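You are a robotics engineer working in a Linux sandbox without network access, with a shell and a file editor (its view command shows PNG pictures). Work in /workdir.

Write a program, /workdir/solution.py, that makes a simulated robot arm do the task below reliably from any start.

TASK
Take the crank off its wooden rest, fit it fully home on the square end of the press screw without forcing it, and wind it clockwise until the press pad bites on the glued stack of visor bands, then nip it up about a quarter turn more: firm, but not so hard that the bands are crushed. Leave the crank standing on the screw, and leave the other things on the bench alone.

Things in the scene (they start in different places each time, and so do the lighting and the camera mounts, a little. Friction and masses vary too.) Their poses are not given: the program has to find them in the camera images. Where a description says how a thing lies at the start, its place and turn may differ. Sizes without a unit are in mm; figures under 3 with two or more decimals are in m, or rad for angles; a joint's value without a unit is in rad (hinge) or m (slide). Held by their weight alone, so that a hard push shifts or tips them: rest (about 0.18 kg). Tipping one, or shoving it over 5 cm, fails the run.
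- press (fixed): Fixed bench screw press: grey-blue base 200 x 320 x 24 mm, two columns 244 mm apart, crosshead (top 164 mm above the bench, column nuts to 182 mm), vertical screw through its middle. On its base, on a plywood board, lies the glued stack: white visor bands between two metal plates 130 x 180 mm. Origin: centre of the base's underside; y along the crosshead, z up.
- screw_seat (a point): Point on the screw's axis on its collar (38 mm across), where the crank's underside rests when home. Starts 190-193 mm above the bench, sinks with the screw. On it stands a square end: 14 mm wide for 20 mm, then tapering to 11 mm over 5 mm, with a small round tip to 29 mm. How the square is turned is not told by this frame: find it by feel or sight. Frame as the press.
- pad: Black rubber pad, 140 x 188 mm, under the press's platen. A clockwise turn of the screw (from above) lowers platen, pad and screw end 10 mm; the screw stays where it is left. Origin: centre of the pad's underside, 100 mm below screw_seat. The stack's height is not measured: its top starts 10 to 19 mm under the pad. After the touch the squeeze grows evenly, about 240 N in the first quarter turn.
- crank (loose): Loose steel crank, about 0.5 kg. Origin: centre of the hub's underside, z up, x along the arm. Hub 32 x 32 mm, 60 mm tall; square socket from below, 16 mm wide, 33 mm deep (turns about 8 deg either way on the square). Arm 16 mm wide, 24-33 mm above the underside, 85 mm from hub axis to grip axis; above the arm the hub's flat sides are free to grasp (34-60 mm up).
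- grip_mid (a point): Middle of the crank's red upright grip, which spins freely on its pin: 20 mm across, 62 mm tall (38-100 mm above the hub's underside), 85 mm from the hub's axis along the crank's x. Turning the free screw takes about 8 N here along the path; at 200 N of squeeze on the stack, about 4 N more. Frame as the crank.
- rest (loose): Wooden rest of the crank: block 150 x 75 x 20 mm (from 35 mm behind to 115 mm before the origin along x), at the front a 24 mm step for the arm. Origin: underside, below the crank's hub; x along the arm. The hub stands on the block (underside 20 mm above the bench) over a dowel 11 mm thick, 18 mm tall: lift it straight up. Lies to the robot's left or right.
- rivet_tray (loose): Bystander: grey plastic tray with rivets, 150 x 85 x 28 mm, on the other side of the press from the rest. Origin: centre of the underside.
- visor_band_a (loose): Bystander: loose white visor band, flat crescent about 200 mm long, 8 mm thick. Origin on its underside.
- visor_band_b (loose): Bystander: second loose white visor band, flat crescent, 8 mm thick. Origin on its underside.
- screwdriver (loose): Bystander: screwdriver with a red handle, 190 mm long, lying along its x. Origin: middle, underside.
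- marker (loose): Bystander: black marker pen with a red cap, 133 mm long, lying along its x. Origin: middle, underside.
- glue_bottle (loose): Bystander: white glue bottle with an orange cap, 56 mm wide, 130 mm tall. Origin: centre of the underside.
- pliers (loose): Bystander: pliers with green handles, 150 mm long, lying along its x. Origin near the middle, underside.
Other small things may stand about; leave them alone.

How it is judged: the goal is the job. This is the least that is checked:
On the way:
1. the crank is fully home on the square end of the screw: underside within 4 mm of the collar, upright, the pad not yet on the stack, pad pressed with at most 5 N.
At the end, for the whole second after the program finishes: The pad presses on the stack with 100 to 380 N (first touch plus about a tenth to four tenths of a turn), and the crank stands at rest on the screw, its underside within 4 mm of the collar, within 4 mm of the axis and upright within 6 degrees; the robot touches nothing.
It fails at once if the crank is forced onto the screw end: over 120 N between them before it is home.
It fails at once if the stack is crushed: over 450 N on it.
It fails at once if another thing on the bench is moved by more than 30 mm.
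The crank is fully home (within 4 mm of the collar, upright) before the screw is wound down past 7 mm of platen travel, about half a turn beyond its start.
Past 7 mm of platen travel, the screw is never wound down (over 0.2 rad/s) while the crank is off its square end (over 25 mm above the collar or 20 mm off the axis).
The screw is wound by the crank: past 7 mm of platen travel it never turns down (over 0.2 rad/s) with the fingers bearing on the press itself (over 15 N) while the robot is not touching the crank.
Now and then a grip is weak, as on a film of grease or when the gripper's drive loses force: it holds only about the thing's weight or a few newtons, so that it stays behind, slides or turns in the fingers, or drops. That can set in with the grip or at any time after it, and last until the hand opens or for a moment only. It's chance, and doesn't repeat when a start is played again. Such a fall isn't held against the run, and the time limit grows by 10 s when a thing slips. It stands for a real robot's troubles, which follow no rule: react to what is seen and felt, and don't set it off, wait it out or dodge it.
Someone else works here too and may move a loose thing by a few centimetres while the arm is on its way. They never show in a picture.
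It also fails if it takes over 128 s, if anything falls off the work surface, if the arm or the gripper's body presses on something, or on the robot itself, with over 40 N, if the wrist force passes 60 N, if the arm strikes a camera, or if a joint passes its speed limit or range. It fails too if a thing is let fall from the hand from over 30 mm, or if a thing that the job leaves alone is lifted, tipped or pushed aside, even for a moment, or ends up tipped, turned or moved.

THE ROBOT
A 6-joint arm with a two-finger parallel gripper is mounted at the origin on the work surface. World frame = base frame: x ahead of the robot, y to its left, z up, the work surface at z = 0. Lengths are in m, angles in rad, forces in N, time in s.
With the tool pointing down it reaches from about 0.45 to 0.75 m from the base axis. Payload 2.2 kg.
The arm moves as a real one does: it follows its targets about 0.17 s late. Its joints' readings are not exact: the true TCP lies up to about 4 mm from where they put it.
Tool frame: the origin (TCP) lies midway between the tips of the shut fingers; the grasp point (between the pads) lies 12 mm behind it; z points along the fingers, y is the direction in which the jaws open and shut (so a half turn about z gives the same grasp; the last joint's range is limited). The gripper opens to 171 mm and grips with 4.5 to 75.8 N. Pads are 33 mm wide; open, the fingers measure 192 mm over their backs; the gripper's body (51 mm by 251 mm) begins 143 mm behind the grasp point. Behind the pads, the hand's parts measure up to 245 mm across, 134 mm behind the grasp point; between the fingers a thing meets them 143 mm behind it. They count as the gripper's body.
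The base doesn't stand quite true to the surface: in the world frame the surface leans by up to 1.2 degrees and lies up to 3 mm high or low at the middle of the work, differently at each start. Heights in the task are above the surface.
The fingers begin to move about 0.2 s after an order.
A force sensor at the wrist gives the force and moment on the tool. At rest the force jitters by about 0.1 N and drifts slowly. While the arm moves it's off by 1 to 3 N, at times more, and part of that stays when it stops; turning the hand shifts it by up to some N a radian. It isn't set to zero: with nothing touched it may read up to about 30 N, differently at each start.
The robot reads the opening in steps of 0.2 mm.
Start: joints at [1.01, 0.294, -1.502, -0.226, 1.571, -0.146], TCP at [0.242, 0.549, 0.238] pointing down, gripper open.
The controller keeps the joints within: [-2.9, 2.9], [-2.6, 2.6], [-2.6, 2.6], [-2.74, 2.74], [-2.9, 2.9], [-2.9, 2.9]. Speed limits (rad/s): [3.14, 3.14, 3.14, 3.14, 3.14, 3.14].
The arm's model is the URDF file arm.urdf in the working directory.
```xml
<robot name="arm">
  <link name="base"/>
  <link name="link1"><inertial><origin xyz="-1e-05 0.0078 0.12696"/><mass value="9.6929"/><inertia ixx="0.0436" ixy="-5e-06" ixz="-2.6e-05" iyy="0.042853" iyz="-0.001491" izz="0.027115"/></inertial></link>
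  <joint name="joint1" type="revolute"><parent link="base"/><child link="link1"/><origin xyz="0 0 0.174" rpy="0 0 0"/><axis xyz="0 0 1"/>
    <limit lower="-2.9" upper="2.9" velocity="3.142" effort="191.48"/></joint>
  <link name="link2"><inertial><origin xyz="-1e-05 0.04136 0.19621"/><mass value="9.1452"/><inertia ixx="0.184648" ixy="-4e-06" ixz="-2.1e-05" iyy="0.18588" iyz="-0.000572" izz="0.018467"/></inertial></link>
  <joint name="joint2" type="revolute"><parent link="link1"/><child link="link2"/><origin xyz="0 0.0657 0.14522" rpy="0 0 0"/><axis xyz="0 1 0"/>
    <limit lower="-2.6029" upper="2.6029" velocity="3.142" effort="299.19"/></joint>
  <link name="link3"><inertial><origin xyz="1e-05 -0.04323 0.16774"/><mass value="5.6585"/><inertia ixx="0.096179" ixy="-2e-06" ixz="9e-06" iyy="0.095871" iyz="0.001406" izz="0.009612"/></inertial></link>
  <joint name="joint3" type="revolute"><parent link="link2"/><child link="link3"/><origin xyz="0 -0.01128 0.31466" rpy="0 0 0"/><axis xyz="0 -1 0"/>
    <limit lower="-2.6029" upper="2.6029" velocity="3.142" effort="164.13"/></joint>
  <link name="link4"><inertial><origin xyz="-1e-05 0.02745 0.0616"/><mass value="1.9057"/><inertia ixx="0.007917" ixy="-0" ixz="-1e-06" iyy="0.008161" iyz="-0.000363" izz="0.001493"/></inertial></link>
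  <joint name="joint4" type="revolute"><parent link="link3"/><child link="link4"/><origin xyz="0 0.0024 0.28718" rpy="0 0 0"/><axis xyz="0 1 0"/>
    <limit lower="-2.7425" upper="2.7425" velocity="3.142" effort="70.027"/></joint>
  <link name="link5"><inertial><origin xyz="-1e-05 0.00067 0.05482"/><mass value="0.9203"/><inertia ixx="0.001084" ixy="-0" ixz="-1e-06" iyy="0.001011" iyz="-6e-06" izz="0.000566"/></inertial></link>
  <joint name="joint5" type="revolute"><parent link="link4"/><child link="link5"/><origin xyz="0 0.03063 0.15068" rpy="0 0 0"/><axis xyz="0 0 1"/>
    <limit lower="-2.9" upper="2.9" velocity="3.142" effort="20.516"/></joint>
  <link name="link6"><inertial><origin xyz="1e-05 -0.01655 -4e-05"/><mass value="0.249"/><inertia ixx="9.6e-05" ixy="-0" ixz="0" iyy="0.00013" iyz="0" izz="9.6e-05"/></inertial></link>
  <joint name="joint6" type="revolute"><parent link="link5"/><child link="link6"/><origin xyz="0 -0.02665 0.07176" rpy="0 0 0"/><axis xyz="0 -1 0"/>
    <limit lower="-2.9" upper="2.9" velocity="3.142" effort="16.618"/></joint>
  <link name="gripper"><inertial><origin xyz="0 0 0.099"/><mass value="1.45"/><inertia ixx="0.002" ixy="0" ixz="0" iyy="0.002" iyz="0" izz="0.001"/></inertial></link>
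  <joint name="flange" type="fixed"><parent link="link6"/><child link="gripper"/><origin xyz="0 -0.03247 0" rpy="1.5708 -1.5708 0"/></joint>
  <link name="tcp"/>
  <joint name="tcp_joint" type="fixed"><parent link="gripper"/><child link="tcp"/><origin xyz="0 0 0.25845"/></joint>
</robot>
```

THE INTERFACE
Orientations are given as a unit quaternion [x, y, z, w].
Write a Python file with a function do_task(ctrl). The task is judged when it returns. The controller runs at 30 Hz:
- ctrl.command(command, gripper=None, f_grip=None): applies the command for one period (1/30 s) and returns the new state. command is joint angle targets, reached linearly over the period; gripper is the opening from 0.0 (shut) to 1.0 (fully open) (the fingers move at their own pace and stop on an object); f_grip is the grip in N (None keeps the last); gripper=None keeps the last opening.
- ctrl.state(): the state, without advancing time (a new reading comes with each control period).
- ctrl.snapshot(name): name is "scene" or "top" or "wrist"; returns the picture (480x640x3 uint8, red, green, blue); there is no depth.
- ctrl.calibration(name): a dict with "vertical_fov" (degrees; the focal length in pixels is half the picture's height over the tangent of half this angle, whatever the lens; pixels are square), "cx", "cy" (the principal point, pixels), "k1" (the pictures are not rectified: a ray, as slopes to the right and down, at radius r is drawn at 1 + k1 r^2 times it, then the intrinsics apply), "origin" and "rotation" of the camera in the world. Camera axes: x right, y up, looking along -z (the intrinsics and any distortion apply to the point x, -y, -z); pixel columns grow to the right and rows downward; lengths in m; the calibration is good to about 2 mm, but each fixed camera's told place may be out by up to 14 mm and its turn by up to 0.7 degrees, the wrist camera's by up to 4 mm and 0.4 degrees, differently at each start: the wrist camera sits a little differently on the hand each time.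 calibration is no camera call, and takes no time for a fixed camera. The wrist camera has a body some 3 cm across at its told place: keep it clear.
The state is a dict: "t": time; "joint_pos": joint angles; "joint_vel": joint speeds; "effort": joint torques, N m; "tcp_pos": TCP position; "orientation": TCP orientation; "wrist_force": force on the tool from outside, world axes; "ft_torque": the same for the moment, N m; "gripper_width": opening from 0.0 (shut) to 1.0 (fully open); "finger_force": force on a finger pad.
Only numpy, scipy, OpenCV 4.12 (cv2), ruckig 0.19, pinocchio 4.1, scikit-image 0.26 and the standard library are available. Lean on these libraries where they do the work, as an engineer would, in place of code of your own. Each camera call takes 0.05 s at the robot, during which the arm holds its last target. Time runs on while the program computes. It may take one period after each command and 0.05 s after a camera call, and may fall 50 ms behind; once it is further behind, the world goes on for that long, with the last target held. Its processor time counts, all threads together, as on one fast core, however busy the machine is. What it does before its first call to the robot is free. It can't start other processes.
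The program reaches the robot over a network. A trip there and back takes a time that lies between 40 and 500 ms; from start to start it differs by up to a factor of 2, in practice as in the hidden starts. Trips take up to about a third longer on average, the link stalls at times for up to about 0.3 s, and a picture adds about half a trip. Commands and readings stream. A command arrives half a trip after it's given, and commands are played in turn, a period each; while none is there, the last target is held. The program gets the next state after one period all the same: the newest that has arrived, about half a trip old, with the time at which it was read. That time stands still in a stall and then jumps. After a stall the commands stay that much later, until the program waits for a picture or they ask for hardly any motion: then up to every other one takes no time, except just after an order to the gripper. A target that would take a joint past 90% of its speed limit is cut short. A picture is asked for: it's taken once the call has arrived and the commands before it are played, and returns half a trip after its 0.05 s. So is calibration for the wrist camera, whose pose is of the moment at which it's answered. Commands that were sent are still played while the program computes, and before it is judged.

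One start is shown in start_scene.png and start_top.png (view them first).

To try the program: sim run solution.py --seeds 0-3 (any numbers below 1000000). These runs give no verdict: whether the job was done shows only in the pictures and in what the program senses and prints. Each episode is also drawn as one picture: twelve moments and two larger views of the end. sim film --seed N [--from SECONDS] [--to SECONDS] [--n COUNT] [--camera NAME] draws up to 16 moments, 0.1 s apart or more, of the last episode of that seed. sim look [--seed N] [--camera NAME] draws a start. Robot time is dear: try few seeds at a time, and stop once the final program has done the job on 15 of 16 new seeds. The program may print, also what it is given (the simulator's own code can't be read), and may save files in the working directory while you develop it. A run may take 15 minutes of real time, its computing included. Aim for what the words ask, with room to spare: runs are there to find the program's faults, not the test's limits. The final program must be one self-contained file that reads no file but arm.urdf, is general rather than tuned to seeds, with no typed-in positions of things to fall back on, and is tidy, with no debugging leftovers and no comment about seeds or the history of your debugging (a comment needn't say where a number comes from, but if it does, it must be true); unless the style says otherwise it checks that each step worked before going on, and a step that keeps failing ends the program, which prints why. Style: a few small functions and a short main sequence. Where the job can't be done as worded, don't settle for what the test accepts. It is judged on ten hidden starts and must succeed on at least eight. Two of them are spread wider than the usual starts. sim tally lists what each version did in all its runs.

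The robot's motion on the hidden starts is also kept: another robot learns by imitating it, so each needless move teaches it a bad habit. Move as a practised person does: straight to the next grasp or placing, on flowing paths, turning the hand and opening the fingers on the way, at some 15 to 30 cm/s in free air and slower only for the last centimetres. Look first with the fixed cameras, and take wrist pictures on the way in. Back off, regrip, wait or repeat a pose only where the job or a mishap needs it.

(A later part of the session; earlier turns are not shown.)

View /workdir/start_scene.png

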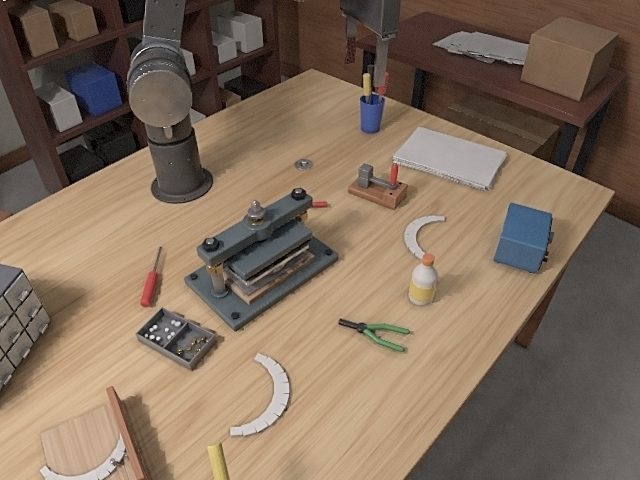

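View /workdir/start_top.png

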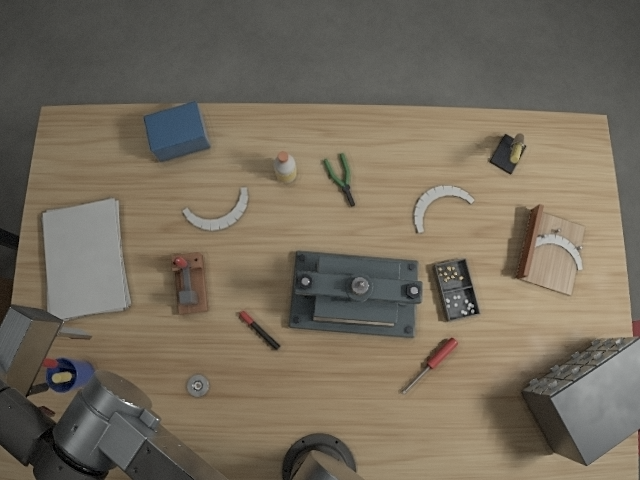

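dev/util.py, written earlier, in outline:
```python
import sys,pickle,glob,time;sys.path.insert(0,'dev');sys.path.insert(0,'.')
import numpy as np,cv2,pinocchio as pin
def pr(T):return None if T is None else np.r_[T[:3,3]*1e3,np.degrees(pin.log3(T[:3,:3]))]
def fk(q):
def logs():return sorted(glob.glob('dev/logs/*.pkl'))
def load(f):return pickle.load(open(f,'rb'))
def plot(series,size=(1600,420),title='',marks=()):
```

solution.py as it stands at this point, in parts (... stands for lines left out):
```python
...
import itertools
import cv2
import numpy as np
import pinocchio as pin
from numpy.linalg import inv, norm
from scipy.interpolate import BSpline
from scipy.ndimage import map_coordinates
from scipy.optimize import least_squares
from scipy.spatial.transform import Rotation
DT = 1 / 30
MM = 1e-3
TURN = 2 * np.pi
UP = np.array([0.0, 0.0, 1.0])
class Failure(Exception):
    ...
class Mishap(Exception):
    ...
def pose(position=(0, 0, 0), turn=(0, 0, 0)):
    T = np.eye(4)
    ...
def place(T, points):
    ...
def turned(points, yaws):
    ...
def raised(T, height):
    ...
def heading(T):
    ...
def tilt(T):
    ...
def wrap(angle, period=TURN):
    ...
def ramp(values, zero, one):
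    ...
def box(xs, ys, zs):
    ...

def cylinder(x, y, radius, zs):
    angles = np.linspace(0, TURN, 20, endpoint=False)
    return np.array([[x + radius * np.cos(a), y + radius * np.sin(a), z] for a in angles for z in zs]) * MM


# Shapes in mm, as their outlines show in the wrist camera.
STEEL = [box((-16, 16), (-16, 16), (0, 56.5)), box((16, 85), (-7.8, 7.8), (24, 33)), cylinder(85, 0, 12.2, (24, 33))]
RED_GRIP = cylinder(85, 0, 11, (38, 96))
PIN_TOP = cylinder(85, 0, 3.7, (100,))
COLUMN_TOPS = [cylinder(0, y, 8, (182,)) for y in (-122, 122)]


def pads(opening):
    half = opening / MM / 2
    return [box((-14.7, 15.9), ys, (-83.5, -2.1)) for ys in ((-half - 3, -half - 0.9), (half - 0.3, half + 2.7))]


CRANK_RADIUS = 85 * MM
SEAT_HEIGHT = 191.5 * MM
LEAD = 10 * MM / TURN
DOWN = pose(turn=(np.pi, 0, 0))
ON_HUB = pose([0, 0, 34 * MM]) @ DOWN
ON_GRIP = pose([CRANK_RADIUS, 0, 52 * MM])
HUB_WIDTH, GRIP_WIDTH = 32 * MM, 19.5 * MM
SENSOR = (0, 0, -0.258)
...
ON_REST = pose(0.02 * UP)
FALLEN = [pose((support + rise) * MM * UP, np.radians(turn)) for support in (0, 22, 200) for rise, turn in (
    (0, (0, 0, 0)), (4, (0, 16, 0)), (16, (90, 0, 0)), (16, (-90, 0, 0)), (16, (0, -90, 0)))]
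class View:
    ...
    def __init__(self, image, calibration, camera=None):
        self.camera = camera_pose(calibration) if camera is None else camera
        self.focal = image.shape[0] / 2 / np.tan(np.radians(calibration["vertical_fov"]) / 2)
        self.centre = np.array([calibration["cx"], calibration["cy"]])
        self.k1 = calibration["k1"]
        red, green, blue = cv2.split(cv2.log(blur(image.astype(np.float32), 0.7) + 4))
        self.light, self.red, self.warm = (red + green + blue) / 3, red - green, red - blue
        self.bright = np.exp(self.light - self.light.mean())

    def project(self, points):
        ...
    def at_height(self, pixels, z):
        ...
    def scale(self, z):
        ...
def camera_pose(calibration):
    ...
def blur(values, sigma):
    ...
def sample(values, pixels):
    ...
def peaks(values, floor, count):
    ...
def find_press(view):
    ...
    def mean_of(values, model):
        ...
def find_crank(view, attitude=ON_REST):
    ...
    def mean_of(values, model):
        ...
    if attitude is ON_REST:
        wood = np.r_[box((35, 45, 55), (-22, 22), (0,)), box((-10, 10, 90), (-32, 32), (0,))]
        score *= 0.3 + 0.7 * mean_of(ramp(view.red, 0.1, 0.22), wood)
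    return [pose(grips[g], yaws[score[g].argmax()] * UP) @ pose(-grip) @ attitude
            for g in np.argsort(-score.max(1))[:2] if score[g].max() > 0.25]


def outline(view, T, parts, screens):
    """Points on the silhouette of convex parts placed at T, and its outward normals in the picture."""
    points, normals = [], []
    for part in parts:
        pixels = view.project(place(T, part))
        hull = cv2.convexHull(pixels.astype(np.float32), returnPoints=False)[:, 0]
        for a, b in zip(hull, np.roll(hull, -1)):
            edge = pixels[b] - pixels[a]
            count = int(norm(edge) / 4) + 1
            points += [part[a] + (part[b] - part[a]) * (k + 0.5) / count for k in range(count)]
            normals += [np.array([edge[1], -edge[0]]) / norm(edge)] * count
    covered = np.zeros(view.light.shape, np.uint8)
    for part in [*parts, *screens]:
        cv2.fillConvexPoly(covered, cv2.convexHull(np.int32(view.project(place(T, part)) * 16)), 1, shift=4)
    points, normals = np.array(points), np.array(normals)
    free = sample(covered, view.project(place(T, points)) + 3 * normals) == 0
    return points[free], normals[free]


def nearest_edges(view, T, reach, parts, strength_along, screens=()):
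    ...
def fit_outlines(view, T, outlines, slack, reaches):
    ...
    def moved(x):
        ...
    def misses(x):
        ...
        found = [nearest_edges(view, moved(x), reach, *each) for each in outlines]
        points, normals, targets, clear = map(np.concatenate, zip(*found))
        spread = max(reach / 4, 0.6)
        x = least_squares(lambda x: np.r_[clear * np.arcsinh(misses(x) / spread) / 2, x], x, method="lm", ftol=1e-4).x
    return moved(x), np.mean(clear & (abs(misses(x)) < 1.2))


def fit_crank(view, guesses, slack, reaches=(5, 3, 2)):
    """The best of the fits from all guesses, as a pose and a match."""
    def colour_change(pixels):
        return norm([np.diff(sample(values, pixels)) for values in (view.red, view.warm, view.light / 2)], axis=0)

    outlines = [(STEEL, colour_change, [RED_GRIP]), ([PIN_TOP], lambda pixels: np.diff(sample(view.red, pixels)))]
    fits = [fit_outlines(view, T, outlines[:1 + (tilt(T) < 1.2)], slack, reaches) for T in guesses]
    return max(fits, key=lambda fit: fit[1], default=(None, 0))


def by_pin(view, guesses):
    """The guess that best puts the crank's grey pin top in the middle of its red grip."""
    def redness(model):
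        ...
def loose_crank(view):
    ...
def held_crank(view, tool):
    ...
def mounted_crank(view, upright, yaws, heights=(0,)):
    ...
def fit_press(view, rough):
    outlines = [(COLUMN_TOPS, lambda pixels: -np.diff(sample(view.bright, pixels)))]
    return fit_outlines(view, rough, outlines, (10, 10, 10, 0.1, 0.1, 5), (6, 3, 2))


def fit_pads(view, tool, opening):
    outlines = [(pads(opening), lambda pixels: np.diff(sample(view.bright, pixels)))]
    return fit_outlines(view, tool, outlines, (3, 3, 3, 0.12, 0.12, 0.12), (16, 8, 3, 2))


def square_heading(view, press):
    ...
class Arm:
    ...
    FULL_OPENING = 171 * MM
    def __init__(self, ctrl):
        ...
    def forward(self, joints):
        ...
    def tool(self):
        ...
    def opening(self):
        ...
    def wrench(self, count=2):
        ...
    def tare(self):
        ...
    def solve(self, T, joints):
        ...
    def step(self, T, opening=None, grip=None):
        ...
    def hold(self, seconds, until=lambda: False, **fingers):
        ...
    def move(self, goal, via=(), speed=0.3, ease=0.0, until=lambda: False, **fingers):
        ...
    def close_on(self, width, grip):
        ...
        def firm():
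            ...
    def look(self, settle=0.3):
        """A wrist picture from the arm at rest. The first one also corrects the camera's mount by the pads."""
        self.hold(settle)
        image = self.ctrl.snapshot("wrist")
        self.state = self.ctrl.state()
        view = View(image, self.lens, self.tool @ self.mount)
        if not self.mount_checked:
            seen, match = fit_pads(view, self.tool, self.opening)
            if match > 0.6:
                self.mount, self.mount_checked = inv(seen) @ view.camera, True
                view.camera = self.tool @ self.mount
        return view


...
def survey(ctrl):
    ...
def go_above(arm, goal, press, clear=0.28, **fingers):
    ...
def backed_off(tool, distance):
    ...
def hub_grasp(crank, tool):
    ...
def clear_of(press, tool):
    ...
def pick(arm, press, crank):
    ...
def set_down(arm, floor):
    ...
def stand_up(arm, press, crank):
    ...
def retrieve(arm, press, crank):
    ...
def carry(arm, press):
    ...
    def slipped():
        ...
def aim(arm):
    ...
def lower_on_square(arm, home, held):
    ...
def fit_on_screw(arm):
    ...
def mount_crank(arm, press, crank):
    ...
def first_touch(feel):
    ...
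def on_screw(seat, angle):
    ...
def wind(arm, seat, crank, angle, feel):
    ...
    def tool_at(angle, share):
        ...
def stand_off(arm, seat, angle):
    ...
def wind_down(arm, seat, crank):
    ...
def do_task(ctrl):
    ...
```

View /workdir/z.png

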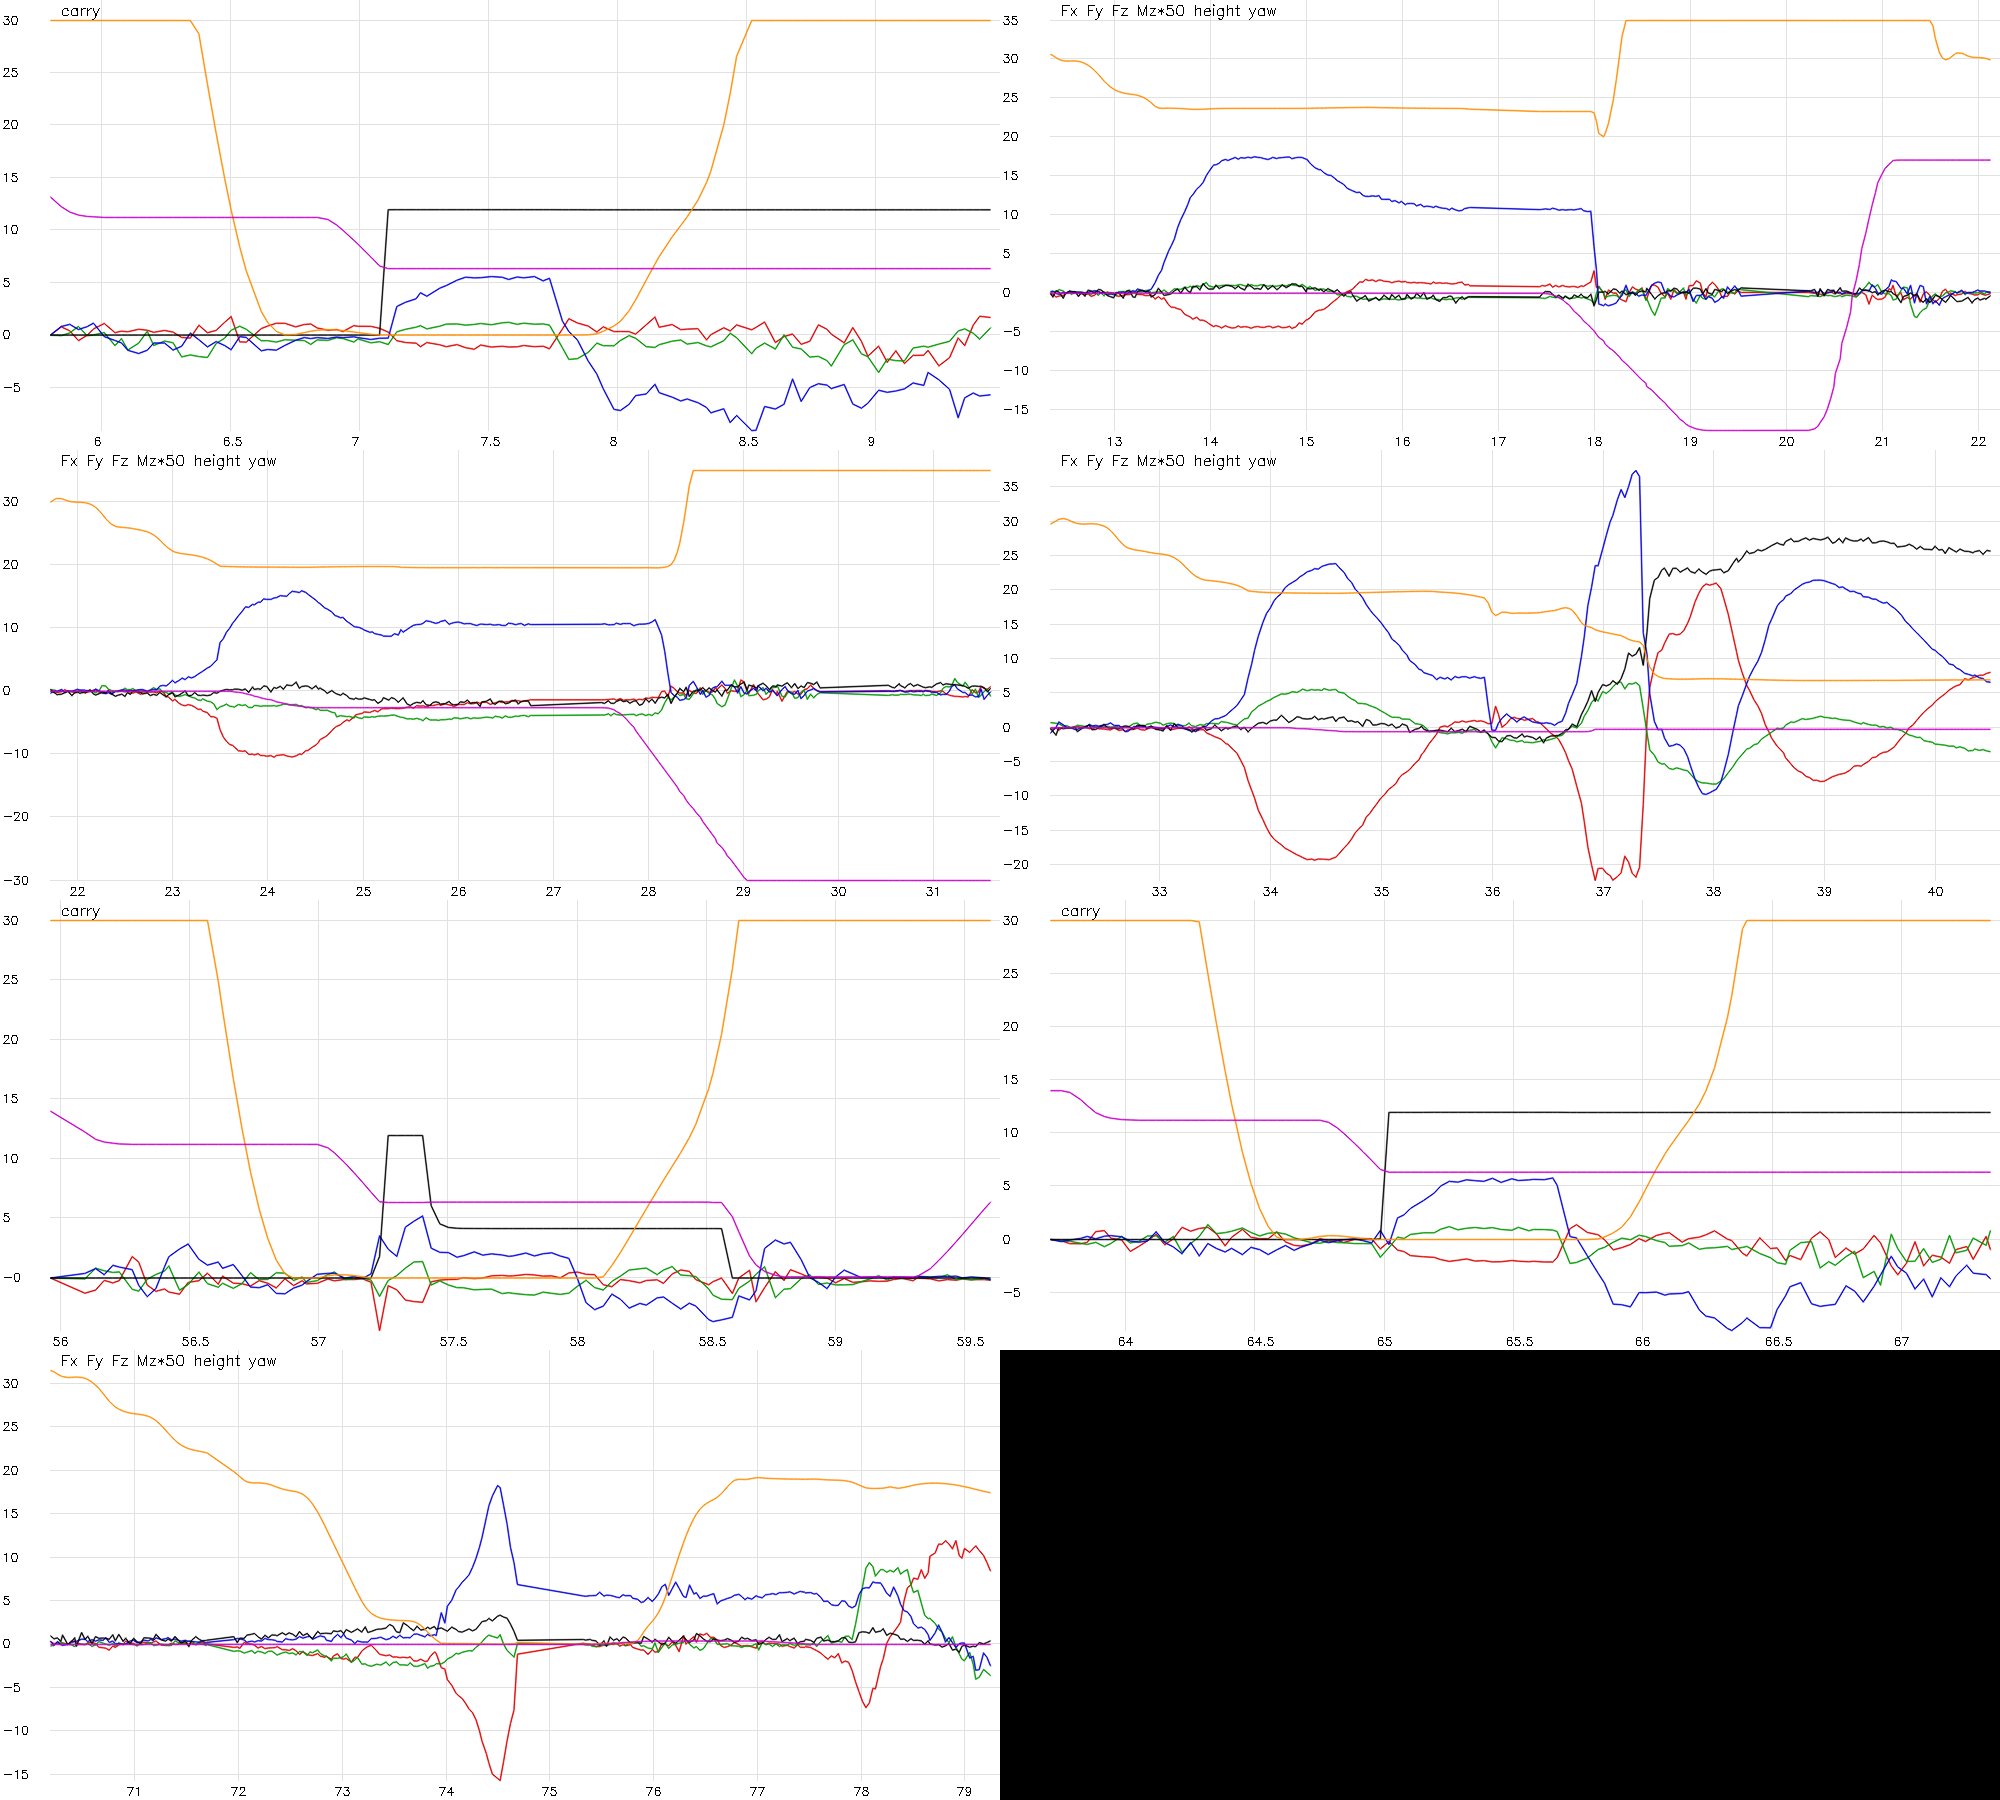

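```bash
cd /workdir; python - <<'E'
s=open('solution.py').read()
a=s.index('def outline');b=s.index('def fit_crank')
s=s[:a]+'''def outline(view, T, part, screens):
    """Points on the silhouette of a convex part that the screens leave free, and its outward normals there."""
    pixels = view.project(place(T, part))
    hull = cv2.convexHull(pixels.astype(np.float32), returnPoints=False)[:, 0]
    points, normals = [], []
    for a, b in zip(hull, np.roll(hull, -1)):
        edge = pixels[b] - pixels[a]
        count = int(norm(edge) / 4) + 1
        points += [part[a] + (part[b] - part[a]) * (k + 0.5) / count for k in range(count)]
        normals += [np.array([edge[1], -edge[0]]) / norm(edge)] * count
    covered = np.zeros(view.light.shape, np.uint8)
    for screen in screens:
        cv2.fillConvexPoly(covered, cv2.convexHull(np.int32(view.project(screen) * 16)), 1, shift=4)
    points, normals = np.array(points), np.array(normals)
    free = sample(covered, view.project(place(T, points)) + 2 * normals) == 0
    return points[free], normals[free]


def nearest_edges(view, T, reach, part, strength_along, screens=()):
    """Outline points, their normals, the strongest edge within reach of each, and whether there is one."""
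    points, normals = outline(view, T, part, [*view.hand, *(place(T, screen) for screen in screens)])
    pixels = view.project(place(T, points))
    offsets = np.arange(-reach, reach + 0.1, 0.5)
    strength = strength_along(pixels[:, None] + np.r_[offsets - 0.25, reach + 0.25][:, None] * normals[:, None])
    best = offsets[(strength * np.exp(-0.5 * (offsets / reach) ** 2)).argmax(1)]
    weight = np.clip(strength, 1e-6, None) ** 2 * (abs(offsets - best[:, None]) <= 1.5)
    return points, normals, pixels + normals * (weight @ offsets / weight.sum(1))[:, None], strength.max(1) > 0.01


def fit_outlines(view, T, outlines, slack, reaches, bloom=0.0):
    """Move a model onto the picture's edges; return its pose and the share of its outline that matches.

    slack is how far the pose may well be out, in the model's frame: three lengths in mm, three angles in degrees.
    bloom is how many pixels too wide or narrow the sheen may make each part look.
    """
    def moved(x):
        return T @ pose(x[:3] * slack[:3] * MM, np.radians(x[3:6] * slack[3:]))

    def misses(x):
        return ((view.project(place(moved(x), points)) - targets) * normals).sum(1) + bloom * np.repeat(x[6:], counts)

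    x = np.zeros(6 + len(outlines))
    for reach in reaches:
        found = [nearest_edges(view, moved(x), reach, *each) for each in outlines]
        counts = [len(each[0]) for each in found]
        points, normals, targets, clear = map(np.concatenate, zip(*found))
        spread = max(reach / 4, 0.6)
        x = least_squares(lambda x: np.r_[clear * np.arcsinh(misses(x) / spread) / 2, x], x, method="lm", ftol=1e-4).x
    return moved(x), np.sum(clear & (abs(misses(x)) < 1.2)) / max(len(clear), 30)


'''+s[b:]
s=s.replace('''STEEL = [box((-16, 16), (-16, 16), (0, 56.5)), box((16, 85), (-7.8, 7.8), (24, 33)), cylinder(85, 0, 12.2, (24, 33))]
''','''HUB = box((-16, 16), (-16, 16), (0, 56.5))
ARM = box((16, 85), (-7.8, 7.8), (24, 33))
BOSS = cylinder(85, 0, 12.2, (24, 33))
''')
s=s.replace('''    outlines = [(STEEL, colour_change, [RED_GRIP]), ([PIN_TOP], lambda pixels: np.diff(sample(view.red, pixels)))]
    fits = [fit_outlines(view, T, outlines[:1 + (tilt(T) < 1.2)], slack, reaches) for T in guesses]
''','''    steel = [(HUB, colour_change, [ARM, BOSS, RED_GRIP]), (ARM, colour_change, [HUB, BOSS, RED_GRIP]),
             (BOSS, colour_change, [HUB, ARM, RED_GRIP])]
    pin_top = [(PIN_TOP, lambda pixels: np.diff(sample(view.red, pixels)))]
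    fits = [fit_outlines(view, T, steel + pin_top * int(tilt(T) < 1.2), slack, reaches, BLOOM) for T in guesses]
''')
s=s.replace("outlines = [(COLUMN_TOPS, lambda pixels: -np.diff(sample(view.bright, pixels)))]","outlines = [(top, lambda pixels: -np.diff(sample(view.bright, pixels))) for top in COLUMN_TOPS]")
s=s.replace("outlines = [(pads(opening), lambda pixels: np.diff(sample(view.bright, pixels)))]","outlines = [(pad, lambda pixels: np.diff(sample(view.bright, pixels))) for pad in pads(opening)]")
s=s.replace('''        self.bright = np.exp(self.light - self.light.mean())
''','''        self.bright = np.exp(self.light - self.light.mean())
        self.hand = []  # shapes in the world that hide things
''')
s=s.replace('''                view.camera = self.tool @ self.mount
        return view''','''        view.camera = self.tool @ self.mount
        view.hand = [place(self.tool, finger) for finger in fingers(self.opening)]
        return view''')
s=s.replace('''CRANK_RADIUS = 85''','''def fingers(opening):
    half = opening / MM / 2
    return [box((-17, 17), (side * (half - 0.5), side * (half + 11)), (-130, 0)) for side in (-1, 1)]


BLOOM = 0.7
CRANK_RADIUS = 85''',1)
open('solution.py','w').write(s)
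E
cat > dev/bench.py <<'E'
from util import *
import solution as So
from solution import *
def episodes():
    for fn in logs():
        d=load(fn);mk={}
        for n,i,k in d['marks']:mk.setdefault(n,(i,k))
        if 'carry' not in mk or 'wind' not in mk:continue
        cal=d['cal']['wrist'];M=inv(fk(d['steps'][0][3]['joint_pos']))@camera_pose(cal);sh=[s for s in d['shots'] if s[0]=='wrist'];Vs=[]
        for i,s in enumerate(sh):
            T=fk(s[2]['joint_pos']);V=View(s[1],cal,T@M);w=s[2]['gripper_width']*.171
            if i==0:F,q=fit_pads(V,T,w);M=inv(F)@V.camera;V.camera=T@M
            V.hand=[place(T,f) for f in fingers(w)];V.T=T;V.im=s[1];V.i=s[3];Vs.append(V)
        yield fn,d,mk,Vs
if __name__=='__main__':
  E=list(episodes())
  for bl in (0,.7,2):
    So.BLOOM=bl;R=[]
    for fn,d,mk,Vs in E:
        G=fk(d['steps'][mk['carry'][0]][3]['joint_pos']);P,_=fit_press(Vs[1],find_press(Vs[1]))
        true=(P[2,3]+.1915-(Vs[2].T[2,3]-.034))*1e3
        if '9314993' in fn:true=5.5
        C,q=fit_crank(Vs[0],find_crank(Vs[0])[:1],(10,10,5,.6,.6,6),(10,5,3,2));c=pr(inv(G@inv(ON_HUB))@C)
        T=Vs[1].T@inv(ON_HUB);pivot=pose(.047*UP)
        g=by_pin(Vs[1],[T@pivot@pose(turn=(0,np.radians(s),0))@inv(pivot) for s in range(-3,40)])
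        H,q2=fit_crank(Vs[1],[g],(2,1,3,.1,.7,.3),(8,5,3,2));h=pr(inv(T)@H)
        R.append([true,c[0],c[2]-true,c[4],q,h[0],h[1],h[2]-true,h[4],q2])
        if bl==.7:print(fn[-11:],np.array(R[-1]))
    R=np.array(R);print(bl,'\nmean',R.mean(0),'\nstd ',R.std(0),'x diff',(R[:,5]-R[:,1]).std())
E
python dev/bench.py
```

```text
0 
mean [ 0.54 -0.19 -0.71  0.18  0.94 -0.34 -0.3   0.25  0.54  0.9 ] 
std  [1.69 0.22 1.72 0.43 0.02 0.71 0.27 1.41 0.84 0.05] x diff 0.8564046498039107
8449413.pkl [ 1.5  -0.12 -0.85  0.36  0.98 -0.62 -0.64 -0.75  0.54  0.92]
8449611.pkl [-0.81 -0.19  0.65 -0.63  0.93 -1.88 -0.72  1.51  2.26  0.95]
8451018.pkl [ 0.35 -0.19 -0.14  0.41  0.97 -0.64 -0.3  -0.32  0.92  0.95]
8453184.pkl [ 2.16  0.06 -1.14  0.42  0.92 -0.17 -0.7  -0.12  0.67  0.89]
8713537.pkl [-0.03 -0.16  0.22  0.41  0.97 -0.51 -0.32  0.11  0.86  0.96]
8713629.pkl [-0.08 -0.17 -0.02 -0.63  0.93  0.41 -0.56  1.44 -0.8   0.98]
8716094.pkl [ 1.25 -0.1  -0.55  0.37  0.98 -0.6  -0.65 -0.4   0.53  0.92]
8718373.pkl [ 1.56 -0.09 -0.94  0.42  0.92 -0.28 -0.65  0.2   0.64  0.87]
8816214.pkl [-0.18 -0.19  0.75 -0.36  0.93  0.76 -0.13  1.61 -0.63  0.94]
8819811.pkl [ 1.27  0.04  0.21  0.67  0.94 -1.15 -0.19 -0.54  1.61  0.96]
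8822073.pkl [ 0.97 -0.31  4.6  -0.21  0.92  0.42 -0.65  1.21 -0.21  0.92]
8823389.pkl [-1.13  0.23  1.33  0.57  0.95 -0.27 -0.46  1.62  0.86  0.94]
8843187.pkl [-0.48 -0.34  0.52 -0.07  0.94  0.3  -0.2   1.18 -0.31  0.94]
8848293.pkl [ 0.04 -0.32  0.35  0.35  0.99  0.37  0.14  1.01  0.28  0.98]
8851409.pkl [ 1.07 -0.57 -1.23  0.3   0.97 -0.57 -0.46  0.83  0.44  0.98]
8853465.pkl [-0.45 -0.43 -0.67  0.44  0.94 -0.28 -0.15  1.55  0.43  0.91]
9263802.pkl [ 1.86 -0.11 -1.23 -0.55  0.96  0.34 -0.57 -0.42 -0.69  0.95]
9268529.pkl [-3.43 -0.49  0.98  0.24  0.95 -0.16 -1.04  1.12  0.07  0.92]
9284576.pkl [-0.15 -0.19  2.21 -0.04  0.95  0.41 -0.62  1.5   0.26  0.87]
9314993.pkl [ 5.5   0.41 -5.63  0.67  0.97 -0.69  0.08 -4.1   1.74  0.87]
0.7 
mean [ 0.54 -0.16 -0.03  0.16  0.95 -0.24 -0.44  0.41  0.47  0.93] 
std  [1.69 0.22 1.85 0.41 0.02 0.62 0.29 1.32 0.78 0.03] x diff 0.7025732255667865
2 
mean [ 0.54 -0.05  0.3   0.09  0.95 -0.18 -0.45  0.46  0.44  0.93] 
std  [1.69 0.4  1.74 0.39 0.02 0.61 0.3  1.49 0.76 0.02] x diff 0.7310761935044746
```

```bash
cd /workdir; cat > dev/t18.py <<'E'
from bench import *
ims=[]
def draw(V,C,box_):
    big=cv2.resize(np.clip(V.im[...,::-1]*1.5,0,255).astype(np.uint8),None,fx=4,fy=4,interpolation=cv2.INTER_CUBIC)
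    for P,scr in ((HUB,[ARM,BOSS,RED_GRIP]),(ARM,[HUB,BOSS,RED_GRIP]),(BOSS,[HUB,ARM,RED_GRIP]),(PIN_TOP,[])):
        for p in V.project(place(C,outline(V,C,P,V.hand+[place(C,s) for s in scr])[0])):cv2.circle(big,tuple(np.int32((p+.5)*4)),1,(0,255,0),-1)
    c=np.int32(V.project(place(C,[.04,0,.04]))*4);return big[max(c[1]-750,0):,c[0]-250:c[0]+250][:1400]
for fn,d,mk,Vs in episodes():
    if '9314993' in fn or '8822073' in fn:
        C,q=fit_crank(Vs[0],find_crank(Vs[0])[:1],(10,10,5,.6,.6,6),(10,5,3,2));ims.append(draw(Vs[0],C,0))
        T=Vs[1].T@inv(ON_HUB);pivot=pose(.047*UP);g=by_pin(Vs[1],[T@pivot@pose(turn=(0,np.radians(s),0))@inv(pivot) for s in range(-3,40)])
        H,q2=fit_crank(Vs[1],[g],(2,1,3,.1,.7,.3),(8,5,3,2));ims.append(draw(Vs[1],H,0));print(pr(fit_press(Vs[1],find_press(Vs[1]))[0]),pr(C))
cv2.imwrite('z.png',np.hstack(ims))
E
cd dev; cd ..; PYTHONPATH=dev python dev/t18.py
```

View /workdir/z.png

```text
Traceback (most recent call last):
  File "/workdir/dev/t18.py", line 1, in <module>
    from bench import *
  File "/workdir/dev/bench.py", line 1, in <module>
    from util import *
  File "/workdir/dev/util.py", line 2, in <module>
    import numpy as np,cv2,pinocchio as pin
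ModuleNotFoundError: No module named 'cv2'
```

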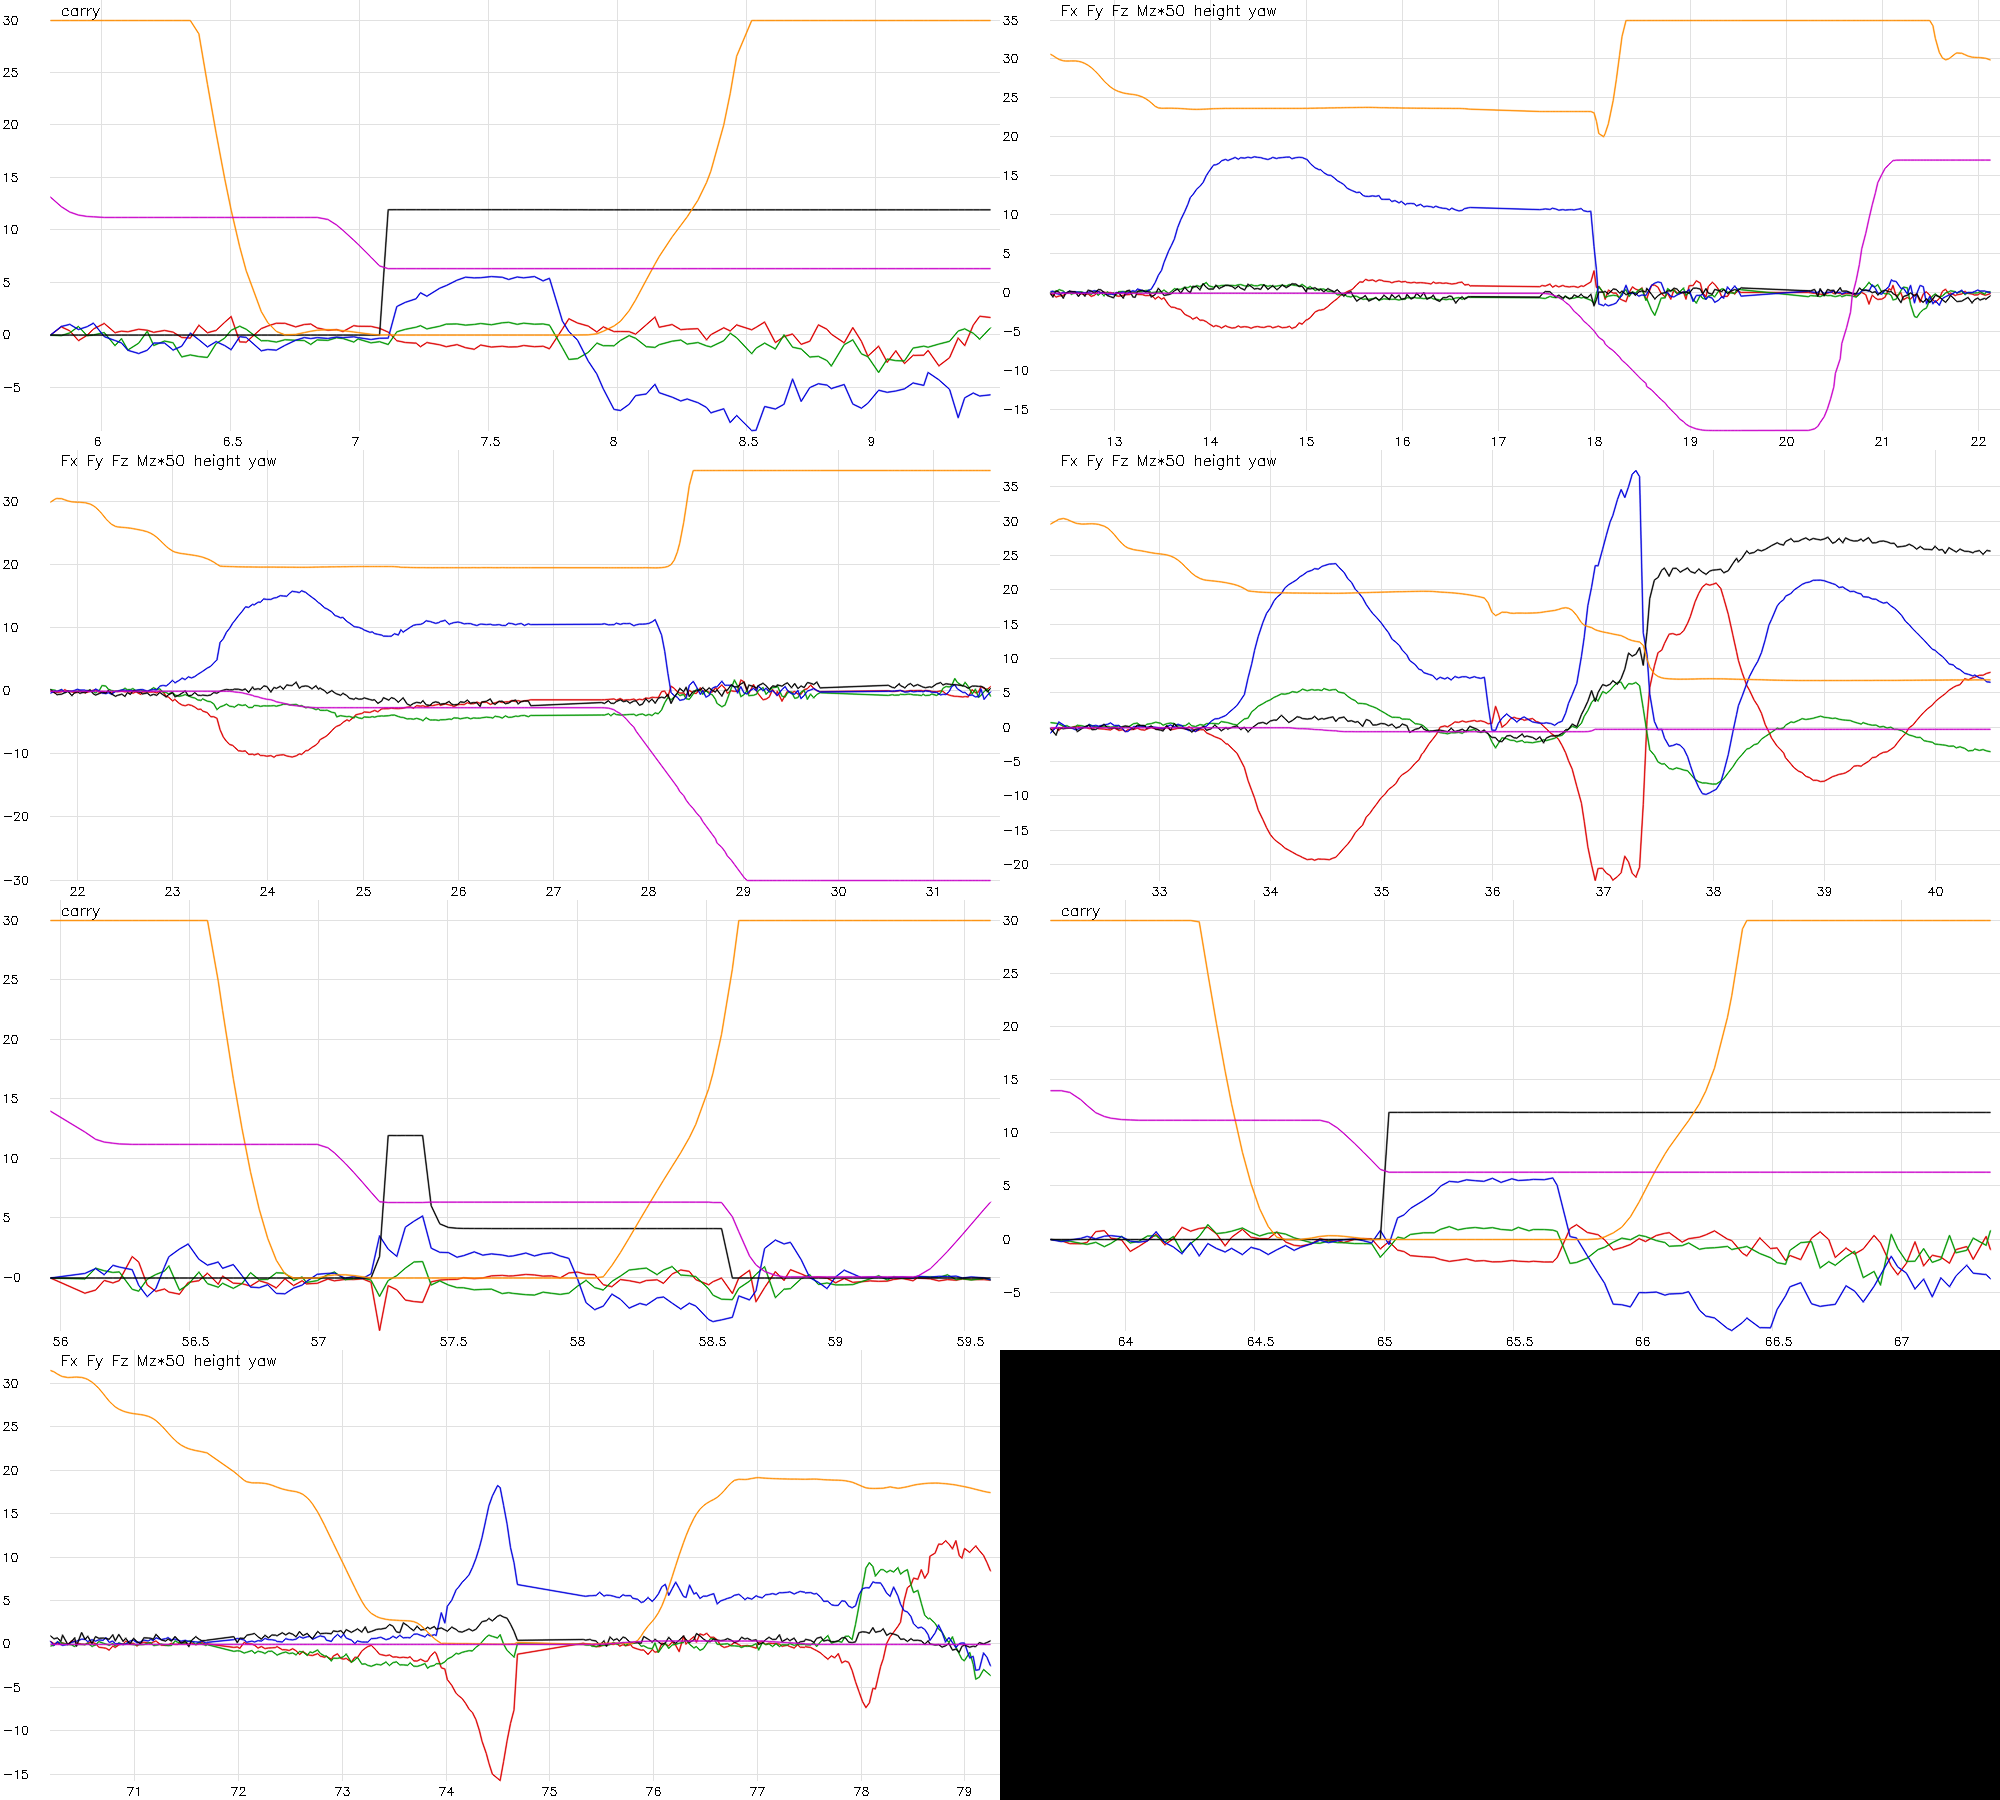

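```bash
cd /workdir; python dev/t18.py
```

View /workdir/z.png

```text
[440.22  81.16  -5.76   0.     0.   -11.2 ] [ 413.42 -404.6    20.64   -0.53   -0.2   -15.54]
[ 580.89 -126.2    -3.76    0.      0.     -1.36] [ 340.84 -356.09    7.51    0.82    0.51  -15.02]
```

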